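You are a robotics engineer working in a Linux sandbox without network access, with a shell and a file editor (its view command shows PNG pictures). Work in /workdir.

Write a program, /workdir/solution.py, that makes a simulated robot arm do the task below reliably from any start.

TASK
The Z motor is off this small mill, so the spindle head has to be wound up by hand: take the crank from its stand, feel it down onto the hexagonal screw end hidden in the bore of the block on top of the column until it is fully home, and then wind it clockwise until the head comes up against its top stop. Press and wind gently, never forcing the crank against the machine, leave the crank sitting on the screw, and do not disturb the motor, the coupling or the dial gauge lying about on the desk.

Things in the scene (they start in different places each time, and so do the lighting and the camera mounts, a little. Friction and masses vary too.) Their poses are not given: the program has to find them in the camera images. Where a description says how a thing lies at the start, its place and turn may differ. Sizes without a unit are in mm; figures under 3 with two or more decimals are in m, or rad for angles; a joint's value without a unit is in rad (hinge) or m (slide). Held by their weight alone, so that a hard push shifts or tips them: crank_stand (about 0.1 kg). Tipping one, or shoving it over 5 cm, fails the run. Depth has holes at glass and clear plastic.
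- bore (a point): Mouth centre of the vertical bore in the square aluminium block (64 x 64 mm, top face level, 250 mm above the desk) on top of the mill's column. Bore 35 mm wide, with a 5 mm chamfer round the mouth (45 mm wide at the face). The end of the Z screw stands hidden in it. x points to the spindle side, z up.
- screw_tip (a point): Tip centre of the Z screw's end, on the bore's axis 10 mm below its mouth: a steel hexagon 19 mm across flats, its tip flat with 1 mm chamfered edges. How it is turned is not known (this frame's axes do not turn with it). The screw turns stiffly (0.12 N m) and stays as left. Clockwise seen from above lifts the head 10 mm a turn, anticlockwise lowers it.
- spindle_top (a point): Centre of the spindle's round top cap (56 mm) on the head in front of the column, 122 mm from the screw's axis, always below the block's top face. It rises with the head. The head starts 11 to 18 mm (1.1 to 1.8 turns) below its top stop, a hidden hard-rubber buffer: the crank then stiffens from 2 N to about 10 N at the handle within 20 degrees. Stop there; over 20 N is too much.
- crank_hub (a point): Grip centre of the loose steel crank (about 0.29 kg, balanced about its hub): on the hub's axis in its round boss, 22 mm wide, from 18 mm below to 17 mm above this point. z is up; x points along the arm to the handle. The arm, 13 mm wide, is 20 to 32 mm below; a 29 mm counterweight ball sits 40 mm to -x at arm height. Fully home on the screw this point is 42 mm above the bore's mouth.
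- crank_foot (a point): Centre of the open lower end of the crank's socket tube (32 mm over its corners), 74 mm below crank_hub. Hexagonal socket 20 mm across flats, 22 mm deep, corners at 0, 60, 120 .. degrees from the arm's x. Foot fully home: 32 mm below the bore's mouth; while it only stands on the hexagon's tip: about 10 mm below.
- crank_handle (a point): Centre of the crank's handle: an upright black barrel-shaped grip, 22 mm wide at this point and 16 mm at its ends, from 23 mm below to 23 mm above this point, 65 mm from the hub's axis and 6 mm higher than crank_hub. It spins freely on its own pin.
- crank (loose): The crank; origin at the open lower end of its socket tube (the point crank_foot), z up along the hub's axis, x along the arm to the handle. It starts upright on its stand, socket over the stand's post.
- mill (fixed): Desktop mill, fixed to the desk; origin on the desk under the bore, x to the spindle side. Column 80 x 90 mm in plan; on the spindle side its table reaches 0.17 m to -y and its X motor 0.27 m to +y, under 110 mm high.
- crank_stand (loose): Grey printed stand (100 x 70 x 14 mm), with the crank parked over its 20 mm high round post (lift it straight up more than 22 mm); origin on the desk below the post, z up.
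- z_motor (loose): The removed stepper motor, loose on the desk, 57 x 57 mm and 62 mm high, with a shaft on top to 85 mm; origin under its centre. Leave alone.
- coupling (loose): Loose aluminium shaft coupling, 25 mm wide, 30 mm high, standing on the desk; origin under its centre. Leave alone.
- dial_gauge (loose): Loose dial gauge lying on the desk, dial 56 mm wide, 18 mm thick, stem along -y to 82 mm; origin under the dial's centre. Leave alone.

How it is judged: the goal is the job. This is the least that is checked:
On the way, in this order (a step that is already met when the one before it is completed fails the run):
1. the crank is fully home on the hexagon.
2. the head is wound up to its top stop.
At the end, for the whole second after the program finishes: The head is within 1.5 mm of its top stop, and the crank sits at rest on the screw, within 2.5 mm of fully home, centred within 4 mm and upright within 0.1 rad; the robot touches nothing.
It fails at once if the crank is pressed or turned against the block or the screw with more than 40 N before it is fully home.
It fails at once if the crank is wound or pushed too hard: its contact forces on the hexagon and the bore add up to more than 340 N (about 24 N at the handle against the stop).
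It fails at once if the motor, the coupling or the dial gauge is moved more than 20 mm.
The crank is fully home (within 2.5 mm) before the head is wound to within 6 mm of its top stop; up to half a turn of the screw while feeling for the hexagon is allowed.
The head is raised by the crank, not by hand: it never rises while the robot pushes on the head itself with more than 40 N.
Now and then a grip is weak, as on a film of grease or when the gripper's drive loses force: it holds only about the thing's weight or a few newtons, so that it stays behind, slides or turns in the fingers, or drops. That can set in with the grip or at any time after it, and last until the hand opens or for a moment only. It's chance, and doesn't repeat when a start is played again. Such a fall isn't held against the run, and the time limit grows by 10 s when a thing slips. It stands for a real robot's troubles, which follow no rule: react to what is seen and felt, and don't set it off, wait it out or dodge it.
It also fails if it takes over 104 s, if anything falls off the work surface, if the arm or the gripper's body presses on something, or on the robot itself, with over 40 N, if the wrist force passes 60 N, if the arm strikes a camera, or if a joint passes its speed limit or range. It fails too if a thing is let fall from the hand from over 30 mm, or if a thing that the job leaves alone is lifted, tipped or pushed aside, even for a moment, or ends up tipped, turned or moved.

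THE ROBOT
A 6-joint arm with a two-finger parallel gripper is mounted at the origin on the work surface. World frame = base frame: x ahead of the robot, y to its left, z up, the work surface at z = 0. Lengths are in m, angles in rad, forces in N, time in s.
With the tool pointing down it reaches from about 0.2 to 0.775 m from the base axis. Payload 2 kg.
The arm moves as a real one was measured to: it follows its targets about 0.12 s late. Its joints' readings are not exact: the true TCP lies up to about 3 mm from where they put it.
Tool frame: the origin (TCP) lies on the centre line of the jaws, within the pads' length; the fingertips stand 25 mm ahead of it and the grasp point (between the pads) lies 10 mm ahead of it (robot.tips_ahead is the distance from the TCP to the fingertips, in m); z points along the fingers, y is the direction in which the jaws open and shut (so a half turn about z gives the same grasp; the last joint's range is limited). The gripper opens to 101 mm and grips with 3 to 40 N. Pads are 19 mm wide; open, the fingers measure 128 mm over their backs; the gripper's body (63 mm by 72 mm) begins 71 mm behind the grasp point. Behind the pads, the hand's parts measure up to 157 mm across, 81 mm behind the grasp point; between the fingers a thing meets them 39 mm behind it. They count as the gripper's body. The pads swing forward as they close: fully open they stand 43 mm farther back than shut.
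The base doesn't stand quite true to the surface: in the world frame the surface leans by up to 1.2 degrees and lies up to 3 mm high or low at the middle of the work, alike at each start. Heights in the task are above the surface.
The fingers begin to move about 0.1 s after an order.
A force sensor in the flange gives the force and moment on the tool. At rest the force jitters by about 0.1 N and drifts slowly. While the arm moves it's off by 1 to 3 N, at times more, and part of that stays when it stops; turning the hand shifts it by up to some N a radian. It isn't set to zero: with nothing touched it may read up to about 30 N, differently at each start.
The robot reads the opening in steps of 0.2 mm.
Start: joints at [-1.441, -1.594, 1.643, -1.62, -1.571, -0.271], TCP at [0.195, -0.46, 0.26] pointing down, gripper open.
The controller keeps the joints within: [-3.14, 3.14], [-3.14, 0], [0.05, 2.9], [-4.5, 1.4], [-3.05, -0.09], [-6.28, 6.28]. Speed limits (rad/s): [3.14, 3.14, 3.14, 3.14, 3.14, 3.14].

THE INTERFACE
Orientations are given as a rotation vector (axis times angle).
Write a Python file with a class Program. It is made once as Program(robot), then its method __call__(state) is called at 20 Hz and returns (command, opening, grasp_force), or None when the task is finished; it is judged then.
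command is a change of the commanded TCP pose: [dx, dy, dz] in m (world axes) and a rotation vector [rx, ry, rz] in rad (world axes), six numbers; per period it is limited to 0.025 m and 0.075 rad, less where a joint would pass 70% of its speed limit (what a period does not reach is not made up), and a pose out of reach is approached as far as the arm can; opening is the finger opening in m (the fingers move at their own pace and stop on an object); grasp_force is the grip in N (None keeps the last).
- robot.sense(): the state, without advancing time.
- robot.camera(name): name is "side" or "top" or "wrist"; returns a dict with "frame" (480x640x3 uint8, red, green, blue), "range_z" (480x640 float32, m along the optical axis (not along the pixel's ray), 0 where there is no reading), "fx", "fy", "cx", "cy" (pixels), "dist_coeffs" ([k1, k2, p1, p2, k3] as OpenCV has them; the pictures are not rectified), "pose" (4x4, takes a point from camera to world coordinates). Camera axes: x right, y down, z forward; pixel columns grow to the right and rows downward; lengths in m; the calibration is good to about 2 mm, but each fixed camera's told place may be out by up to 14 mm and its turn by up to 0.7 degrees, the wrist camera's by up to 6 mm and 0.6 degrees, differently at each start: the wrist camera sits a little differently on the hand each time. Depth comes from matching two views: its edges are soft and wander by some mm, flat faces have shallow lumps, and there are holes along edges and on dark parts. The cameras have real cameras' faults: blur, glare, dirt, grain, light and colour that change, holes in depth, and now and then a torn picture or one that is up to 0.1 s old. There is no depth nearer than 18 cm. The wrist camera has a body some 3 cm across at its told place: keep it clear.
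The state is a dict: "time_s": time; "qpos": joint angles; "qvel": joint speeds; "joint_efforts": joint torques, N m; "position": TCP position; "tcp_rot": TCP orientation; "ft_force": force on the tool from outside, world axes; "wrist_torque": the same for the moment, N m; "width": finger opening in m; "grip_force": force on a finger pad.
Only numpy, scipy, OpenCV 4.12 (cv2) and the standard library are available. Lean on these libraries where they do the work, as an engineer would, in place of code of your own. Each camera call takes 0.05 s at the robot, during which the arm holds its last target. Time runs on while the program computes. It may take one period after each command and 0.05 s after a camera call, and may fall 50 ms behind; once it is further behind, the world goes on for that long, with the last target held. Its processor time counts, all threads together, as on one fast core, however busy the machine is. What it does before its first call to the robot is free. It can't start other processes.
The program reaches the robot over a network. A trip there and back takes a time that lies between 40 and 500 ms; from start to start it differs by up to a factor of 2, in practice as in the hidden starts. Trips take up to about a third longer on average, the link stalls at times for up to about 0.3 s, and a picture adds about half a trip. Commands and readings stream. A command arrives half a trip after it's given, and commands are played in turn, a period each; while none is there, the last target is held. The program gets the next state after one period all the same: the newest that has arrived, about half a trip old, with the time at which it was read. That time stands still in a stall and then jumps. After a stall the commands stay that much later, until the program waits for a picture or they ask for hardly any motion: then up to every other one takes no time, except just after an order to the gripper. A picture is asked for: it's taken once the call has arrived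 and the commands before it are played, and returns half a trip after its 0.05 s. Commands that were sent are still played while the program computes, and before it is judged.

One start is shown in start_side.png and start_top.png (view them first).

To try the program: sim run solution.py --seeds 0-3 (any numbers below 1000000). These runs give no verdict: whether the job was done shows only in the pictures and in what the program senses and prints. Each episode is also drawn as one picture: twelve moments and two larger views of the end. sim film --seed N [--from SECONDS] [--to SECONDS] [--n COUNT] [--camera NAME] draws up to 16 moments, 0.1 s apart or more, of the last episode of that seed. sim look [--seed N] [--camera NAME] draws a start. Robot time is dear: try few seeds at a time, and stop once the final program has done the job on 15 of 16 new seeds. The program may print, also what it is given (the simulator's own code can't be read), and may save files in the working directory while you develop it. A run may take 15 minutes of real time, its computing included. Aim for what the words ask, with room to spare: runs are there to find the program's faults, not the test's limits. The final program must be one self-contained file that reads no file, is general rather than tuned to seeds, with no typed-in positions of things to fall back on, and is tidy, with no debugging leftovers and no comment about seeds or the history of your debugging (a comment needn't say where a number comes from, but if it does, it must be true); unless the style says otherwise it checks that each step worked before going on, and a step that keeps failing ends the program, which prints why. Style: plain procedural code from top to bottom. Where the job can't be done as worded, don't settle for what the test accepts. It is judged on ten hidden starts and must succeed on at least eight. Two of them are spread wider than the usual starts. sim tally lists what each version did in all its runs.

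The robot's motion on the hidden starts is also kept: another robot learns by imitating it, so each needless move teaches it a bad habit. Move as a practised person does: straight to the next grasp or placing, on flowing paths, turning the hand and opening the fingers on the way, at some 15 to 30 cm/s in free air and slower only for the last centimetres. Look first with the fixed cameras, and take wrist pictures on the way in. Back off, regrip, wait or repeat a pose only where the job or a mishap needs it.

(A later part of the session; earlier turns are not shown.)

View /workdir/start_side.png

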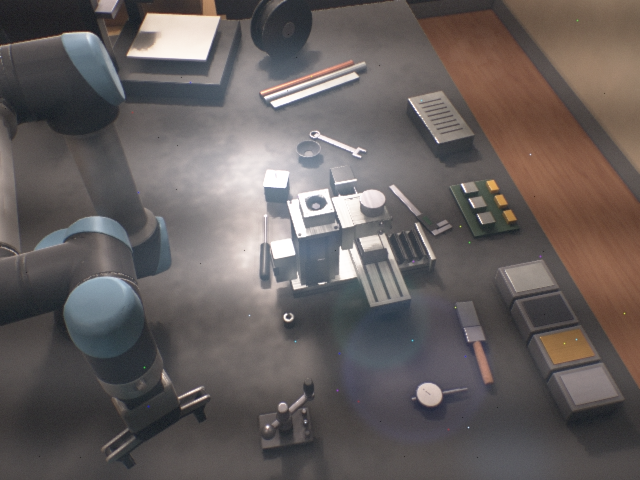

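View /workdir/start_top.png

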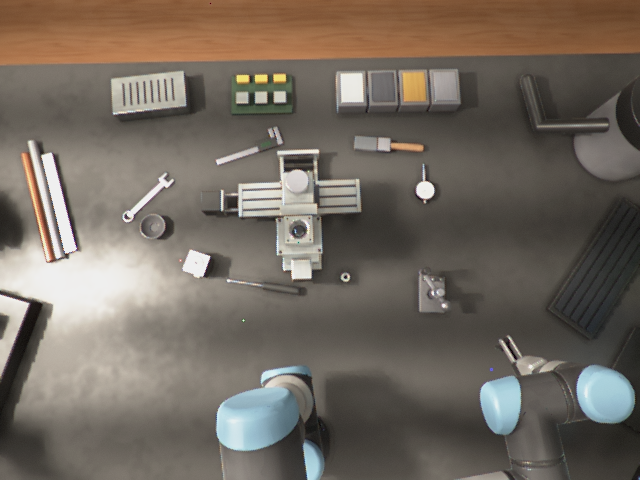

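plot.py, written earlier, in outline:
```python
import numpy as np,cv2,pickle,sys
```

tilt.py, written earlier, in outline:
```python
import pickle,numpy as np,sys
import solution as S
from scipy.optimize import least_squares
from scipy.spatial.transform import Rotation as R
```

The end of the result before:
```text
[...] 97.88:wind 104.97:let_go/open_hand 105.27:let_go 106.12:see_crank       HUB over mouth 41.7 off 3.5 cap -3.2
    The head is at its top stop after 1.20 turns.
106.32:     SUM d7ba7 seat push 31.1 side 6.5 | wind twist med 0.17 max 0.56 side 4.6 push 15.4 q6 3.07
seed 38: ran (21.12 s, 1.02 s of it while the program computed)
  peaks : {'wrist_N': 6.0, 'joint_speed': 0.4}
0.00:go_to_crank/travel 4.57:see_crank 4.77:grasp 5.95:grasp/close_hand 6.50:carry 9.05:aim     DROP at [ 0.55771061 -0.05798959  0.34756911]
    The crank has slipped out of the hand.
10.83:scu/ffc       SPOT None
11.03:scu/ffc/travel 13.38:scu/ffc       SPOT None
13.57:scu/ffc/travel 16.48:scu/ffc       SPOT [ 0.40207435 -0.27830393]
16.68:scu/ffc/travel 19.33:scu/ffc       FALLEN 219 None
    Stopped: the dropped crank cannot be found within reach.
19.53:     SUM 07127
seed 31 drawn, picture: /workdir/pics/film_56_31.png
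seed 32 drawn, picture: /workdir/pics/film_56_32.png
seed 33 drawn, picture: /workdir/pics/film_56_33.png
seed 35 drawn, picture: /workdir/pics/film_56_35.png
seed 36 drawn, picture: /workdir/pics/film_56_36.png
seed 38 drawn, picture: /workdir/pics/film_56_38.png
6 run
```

```bash
cd /workdir; python3 - <<'E'
from plot import *
log=pickle.load(open(f'data/r_d7ba7.pkl','rb'))[0]
cv2.imwrite('pics/p.png',plot(log,61.7,99,W=1900,h=170))
E
python3 - <<'E'
import pickle,numpy as np,tilt as T
from tilt import *
log,pics=pickle.load(open(f'data/r_d7ba7.pkl','rb'))
me=S.wrist_mount_error(pics[2][1],pics[2][2])
S.crank_distance=(lambda f:lambda p,c:f(p,c[:3],c[3]*S.UP))(S.crank_distance)
for n,c,st in pics[-5:]:
    pose=c['pose'].copy();Rt=R.from_rotvec(st['tcp_rot']);pose[:3,3]+=Rt.apply(me)
    loc=Rt.inv().apply(S.cloud(c,pose,2)-st['position'])*[1,-1,-1]
    if st['width']<.025:
        loc=loc[~((abs(loc[:,0])<.015)&(abs(loc[:,1])>.01)&(loc[:,2]>-.028))];print(st['time_s'],fit6(loc[loc[:,2]>-.05],-.012))
    else: print(st['time_s'],fit6(loc[loc[:,2]>-.125],-.092))
E
sim film --seed 32 --from 32 --to 34.2 --n 8 --camera wrist
```

View /workdir/pics/p.png

View /workdir/pics/film_56_38.png

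```text
53.5 [  1.5  -8.3 -92.   -0.2  -0.2 -10.9]
60.4417 [  0.3   0.4 -10.5  -1.2  -0.2   0.2]
80.0833 [  0.2   0.3 -10.3  -1.   -0.1   1.7]
98.1167 [ 0.6  0.8 -9.7 -2.  -0.2  1.9]
106.5083 [  1.1  -0.2 -91.7  -0.   -0.5  12.6]
picture: /workdir/pics/part_2_32.png
```

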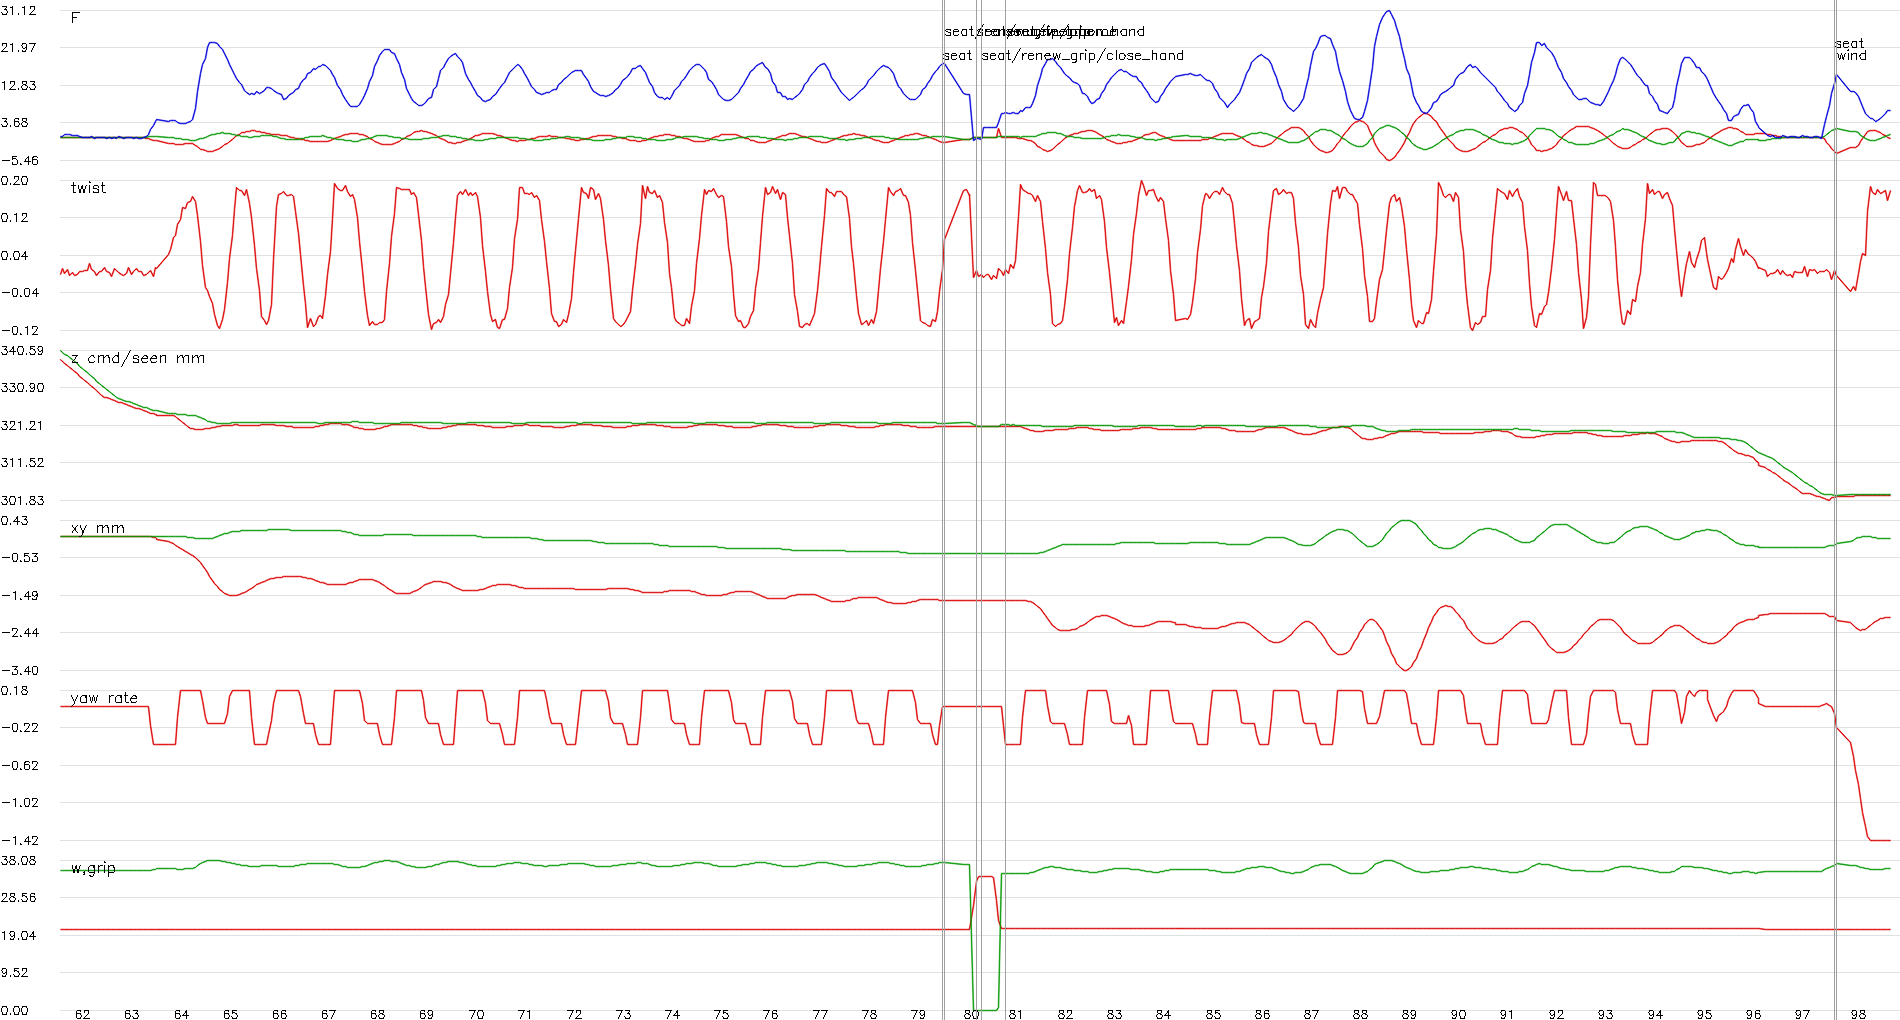

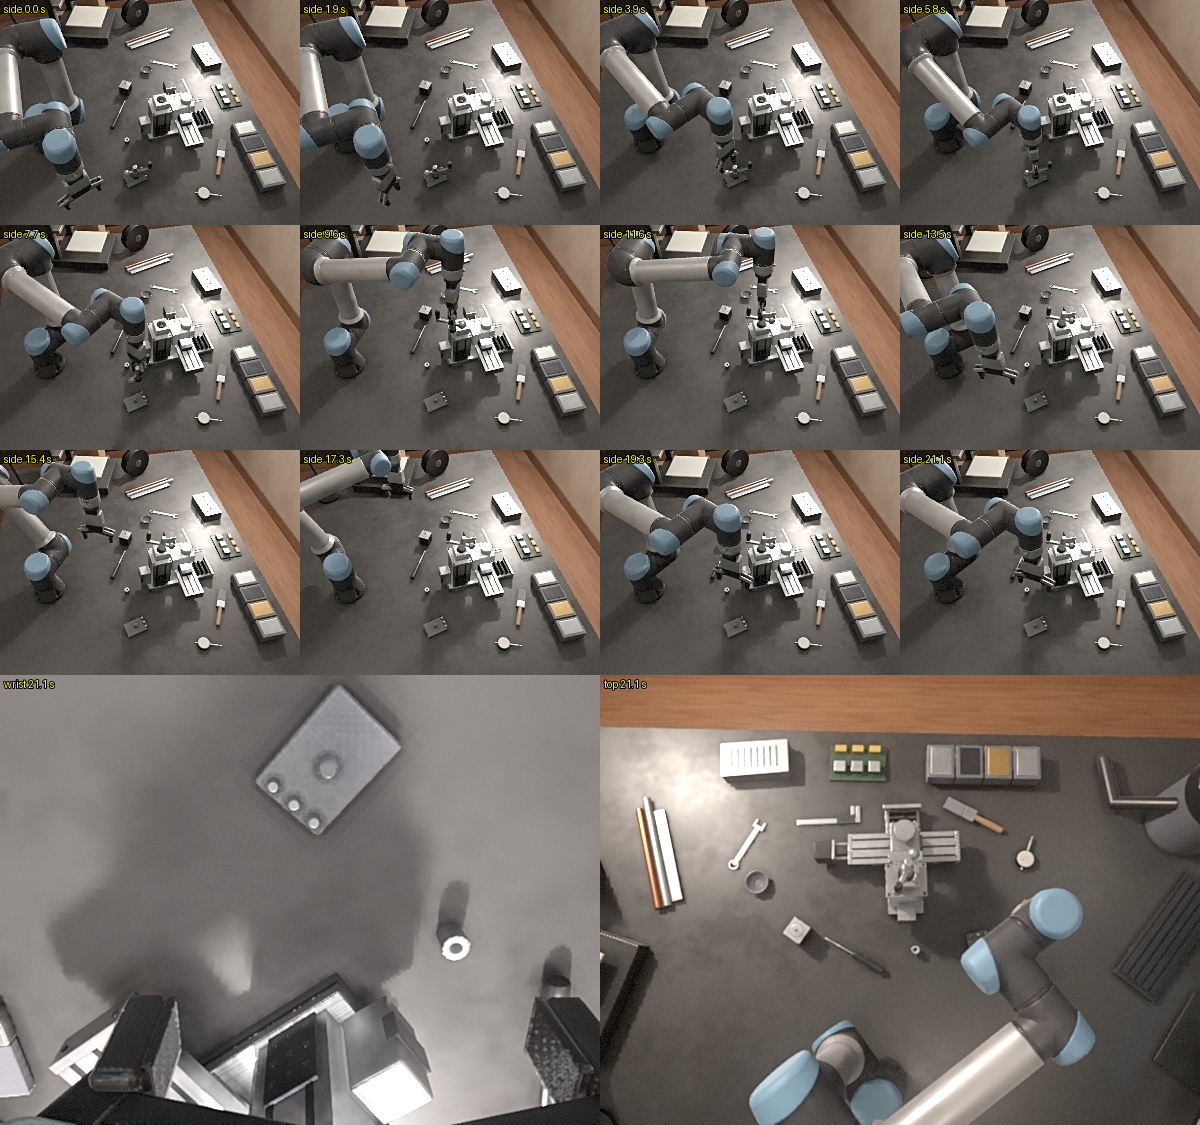

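View /workdir/pics/part_2_32.png

```bash
cd /workdir; python3 - <<'E'
import pickle,numpy as np
np.set_printoptions(suppress=True,linewidth=220,precision=1)
for i,a,b in (('d1757',32.3,33.8),('d1757',57.3,60.3),('ed081',37.6,40.5),('0f7b5',36.3,39.2),('0f7b5',16.4,24.5),('ed081',21.3,29.3)):
    log,pics=pickle.load(open(f'data/r_{i}.pkl','rb'))
    for l in log[::(5 if b-a<5 else 9)]:
        if a<l[1]<b: print(l[0][-12:],l[1],l[4]*1e3,l[5],round(l[7]*1e3,1),round(l[8],1))
    print()
E
```

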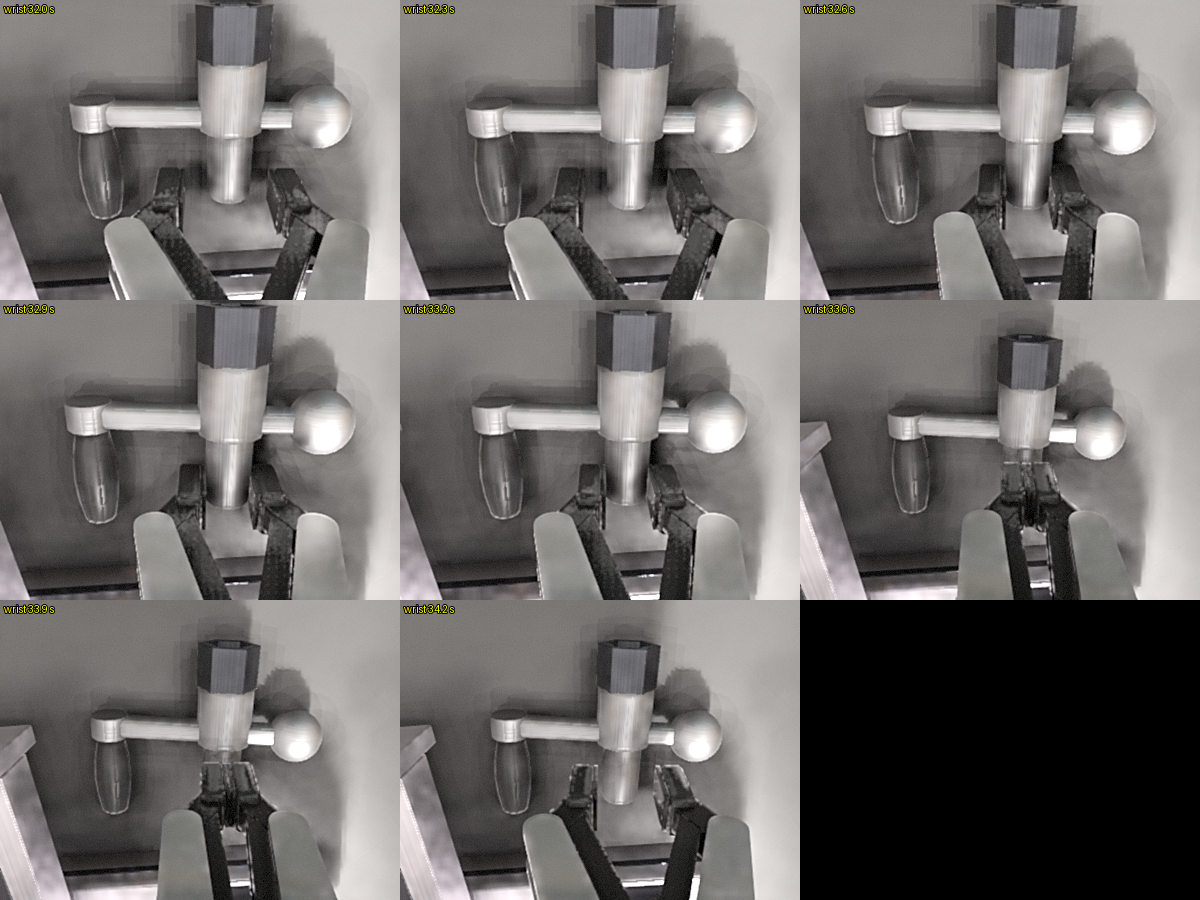

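```text
t/close_hand 32.4417 [561.  -95.9  29. ] [0.  0.  2.5] 27.6 0.0
ght/stand_up 32.6917 [561.  -95.9  28.9] [-0.3  0.1  3.2] 21.6 4.0
ght/stand_up 32.9417 [560.9 -96.   29.3] [ 0.1 -0.1  3.1] 21.6 3.9
ght/stand_up 33.1917 [560.4 -98.8  37. ] [0.1 0.2 2.1] 21.6 3.8
ght/stand_up 33.4417 [ 559.3 -106.3   52. ] [ 0.1 -0.  -0.9] 0.6 0.0
ght/stand_up 33.6917 [ 557.9 -114.5   63.5] [ 0.2 -0.  -0.3] -0.0 0.0

t/close_hand 57.35 [566.4 -97.7  29. ] [0.  0.  2.6] 27.6 0.0
ght/stand_up 57.6 [566.4 -97.7  29. ] [-0.5  0.3  3. ] 21.8 3.9
ght/stand_up 57.85 [566.2 -98.   29.8] [-0.1  0.3  1.4] 21.8 3.8
ght/stand_up 58.1 [ 565.1 -101.7   39.6] [0.1 0.7 1. ] 21.8 3.5
ght/stand_up 58.35 [ 563.  -109.6   54.6] [0.2 0.7 1.6] 21.8 3.1
ght/stand_up 58.6 [ 560.  -120.5   67.8] [0.2 0.8 0.7] 21.6 2.9
ght/stand_up 58.85 [ 556.4 -133.7   78.5] [0.4 1.  1. ] 21.6 2.8
ght/stand_up 59.1 [ 552.3 -148.8   86. ] [0.5 1.7 3.3] 21.6 2.7
ght/stand_up 59.35 [ 548.  -165.1   90.2] [0.7 1.8 5.4] 21.6 2.7
ght/stand_up 59.6 [ 543.4 -182.    90.6] [0.6 1.  6.5] 21.6 3.4
ght/stand_up 59.85 [ 539.6 -196.1   88.3] [ 0.6 -0.2  7.1] 21.6 4.1
ht/open_hand 60.1 [ 538.5 -199.9   87.4] [ 0.8 -0.3  4.2] 21.6 4.3

ght/stand_up 37.8417 [564.  104.5  30.5] [-0.7 -0.4  3.6] 21.8 3.9
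ght/stand_up 38.0833 [563.9 104.6  30.8] [-0.5 -0.4  2.7] 21.8 3.8
ght/stand_up 38.3417 [562.4 107.1  38.9] [ 0.2 -0.5  1. ] 21.8 3.7
ght/stand_up 38.5833 [558.9 113.1  53.5] [ 0.3 -0.7  1.1] 21.8 3.8
ght/stand_up 38.8333 [553.8 122.   67.5] [ 0.3 -0.8  1.5] 21.8 3.9
ght/stand_up 39.0833 [547.2 133.2  79. ] [ 0.4 -0.9  1.9] 21.8 4.1
ght/stand_up 39.3417 [539.6 146.6  88. ] [ 1.2 -2.5  5.6] 21.8 4.5
ght/stand_up 39.5917 [531.4 161.   93.2] [ 0.8 -2.1  7.5] 21.8 4.4
ght/stand_up 39.8333 [522.9 175.6  94.5] [-0.2 -1.   7.9] 21.8 4.3
ght/stand_up 40.0833 [514.6 189.5  92.5] [-1.1  0.1  7.5] 21.8 4.4
ht/open_hand 40.3333 [511.5 194.6  91.2] [-1.2 -1.8  7.9] 21.8 4.2

t/close_hand 36.375 [ 495.5 -243.8   29.7] [-0.7 -0.1  4. ] 26.5 0.7
ght/stand_up 36.6333 [ 495.4 -243.9   29.7] [-1.4 -0.1  3.7] 21.8 4.6
ght/stand_up 36.8833 [ 495.6 -244.2   31. ] [-0.6 -0.6  1.3] 21.8 4.5
ght/stand_up 37.125 [ 497.5 -247.1   40.9] [-1.   1.   0.2] 21.8 4.2
ght/stand_up 37.3833 [ 502.  -254.2   56.6] [-1.1  1.1  0.6] 21.8 3.7
ght/stand_up 37.6333 [ 508.  -263.5   69.9] [-1.4  1.7  1.9] 21.8 3.5
ght/stand_up 37.8833 [ 515.3 -275.    80.8] [-2.7  3.2  4.7] 21.8 3.8
ght/stand_up 38.1333 [ 523.7 -288.3   88.6] [-2.4  2.8  7.1] 21.8 4.3
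ght/stand_up 38.3833 [ 532.9 -302.7   92.9] [-1.5  1.7  7.4] 21.8 4.3
ght/stand_up 38.6333 [ 542.3 -317.5   93.5] [-0.5  0.3  7.5] 21.8 4.3
ght/stand_up 38.8833 [ 549.5 -329.    91.5] [ 0.2 -0.7  6.9] 21.8 4.3
ht/open_hand 39.1333 [ 551.  -331.3   90.9] [-1.3  1.3  6.2] 21.8 4.0

t/close_hand 16.7333 [ 495.  -221.8   29.8] [-1.8 -2.   5.5] 31.8 2.9
to_the_clear 17.1833 [ 494.9 -221.6   31.9] [-0.  -0.3 -0.3] 29.6 36.4
to_the_clear 17.6333 [ 495.  -221.6   74.9] [ 0.1 -0.2 -1.3] 29.6 36.6
to_the_clear 18.0833 [ 495.  -221.6  131.3] [ 0.2 -0.1 -2. ] 29.6 36.6
to_the_clear 18.5333 [ 495.4 -221.9  240.8] [ 0.2 -0.2 -0.8] 29.6 36.6
to_the_clear 18.9833 [ 500.5 -233.1  353.2] [-0.1  0.5  1.3] 29.6 36.7
to_the_clear 19.4333 [ 519.4 -275.9  288.7] [ 0.2 -0.2 -0.3] 29.6 36.6
to_the_clear 19.8833 [ 528.  -295.5  166.8] [ 0.3 -0.3 -0.5] 29.6 36.6
to_the_clear 20.3333 [ 529.8 -299.8   91.5] [ 0.2 -0.2 -0.4] 29.6 36.6
to_the_clear 20.7833 [ 529.8 -299.8   81.4] [ 0.2 -0.1 -0.3] 29.6 36.6
to_the_clear 21.2333 [ 529.8 -299.9   76.6] [ 0.2 -0.2 -0.3] 29.6 36.6
to_the_clear 21.6833 [ 529.8 -299.9   69.9] [ 0.2 -0.1 -0.2] 29.6 36.6
to_the_clear 22.1333 [ 529.8 -299.9   63.1] [ 0.1 -0.2 -0.5] 29.6 36.6
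to_the_clear 22.5833 [ 529.8 -299.9   56.3] [ 0.2 -0.2  0.1] 29.6 36.6
to_the_clear 23.025 [ 529.8 -299.9   49.8] [ 0.2 -0.2 -0.9] 29.6 36.6
to_the_clear 23.4833 [ 529.8 -299.8   42.9] [ 0.2 -0.2 -0.5] 29.6 36.6
to_the_clear 23.925 [ 529.8 -299.8   36.2] [ 0.2 -0.2  0.1] 29.6 36.6
ht/open_hand 24.3833 [ 530.2 -300.4   30.3] [-4.9  2.2 16.5] 29.6 38.6

t/close_hand 21.4417 [503.5 117.   30.7] [ 0.  -0.1  0.6] 41.9 0.0
to_the_clear 21.8833 [503.5 117.1  30.7] [-3.1  0.5  9. ] 29.8 34.9
to_the_clear 22.3333 [503.2 117.1  50.2] [-0.1  0.4 -0.3] 29.6 36.5
to_the_clear 22.7833 [503.4 117.1 103.7] [-0.1  0.4 -0.1] 29.6 36.6
to_the_clear 23.2333 [503.6 117.1 182. ] [-0.1  0.4 -1.2] 29.6 36.5
to_the_clear 23.6917 [504.  117.4 309. ] [-0.3  0.3 -0.9] 29.6 36.6
to_the_clear 24.1333 [515.3 135.4 315.6] [-0.1  0.4  2.4] 29.6 36.6
to_the_clear 24.5833 [525.9 153.  192.9] [-0.1  0.4  0.6] 29.6 36.5
to_the_clear 25.0333 [529.8 160.  103.2] [-0.1  0.4 -0.4] 29.6 36.5
to_the_clear 25.4833 [529.8 160.   82.2] [-0.2  0.3  0.4] 29.6 36.6
to_the_clear 25.9333 [529.8 160.   78.3] [-0.2  0.4  0. ] 29.6 36.6
to_the_clear 26.3833 [529.8 160.   71.5] [-0.1  0.3  0.5] 29.6 36.6
to_the_clear 26.8333 [529.8 160.   64.8] [-0.2  0.3  0.7] 29.6 36.6
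to_the_clear 27.2917 [529.8 160.   57.9] [-0.1  0.3 -0.2] 29.6 36.6
to_the_clear 27.7333 [529.8 160.   51.3] [-0.2  0.3 -0.1] 29.6 36.6
to_the_clear 28.1833 [529.8 160.   44.5] [-0.2  0.3  0.6] 29.6 36.6
to_the_clear 28.6333 [529.8 160.   37.8] [-0.1  0.3  0.7] 29.6 36.6
ht/open_hand 29.0833 [529.8 160.1  31.1] [-2.8  1.3  3.1] 29.6 37.2
```

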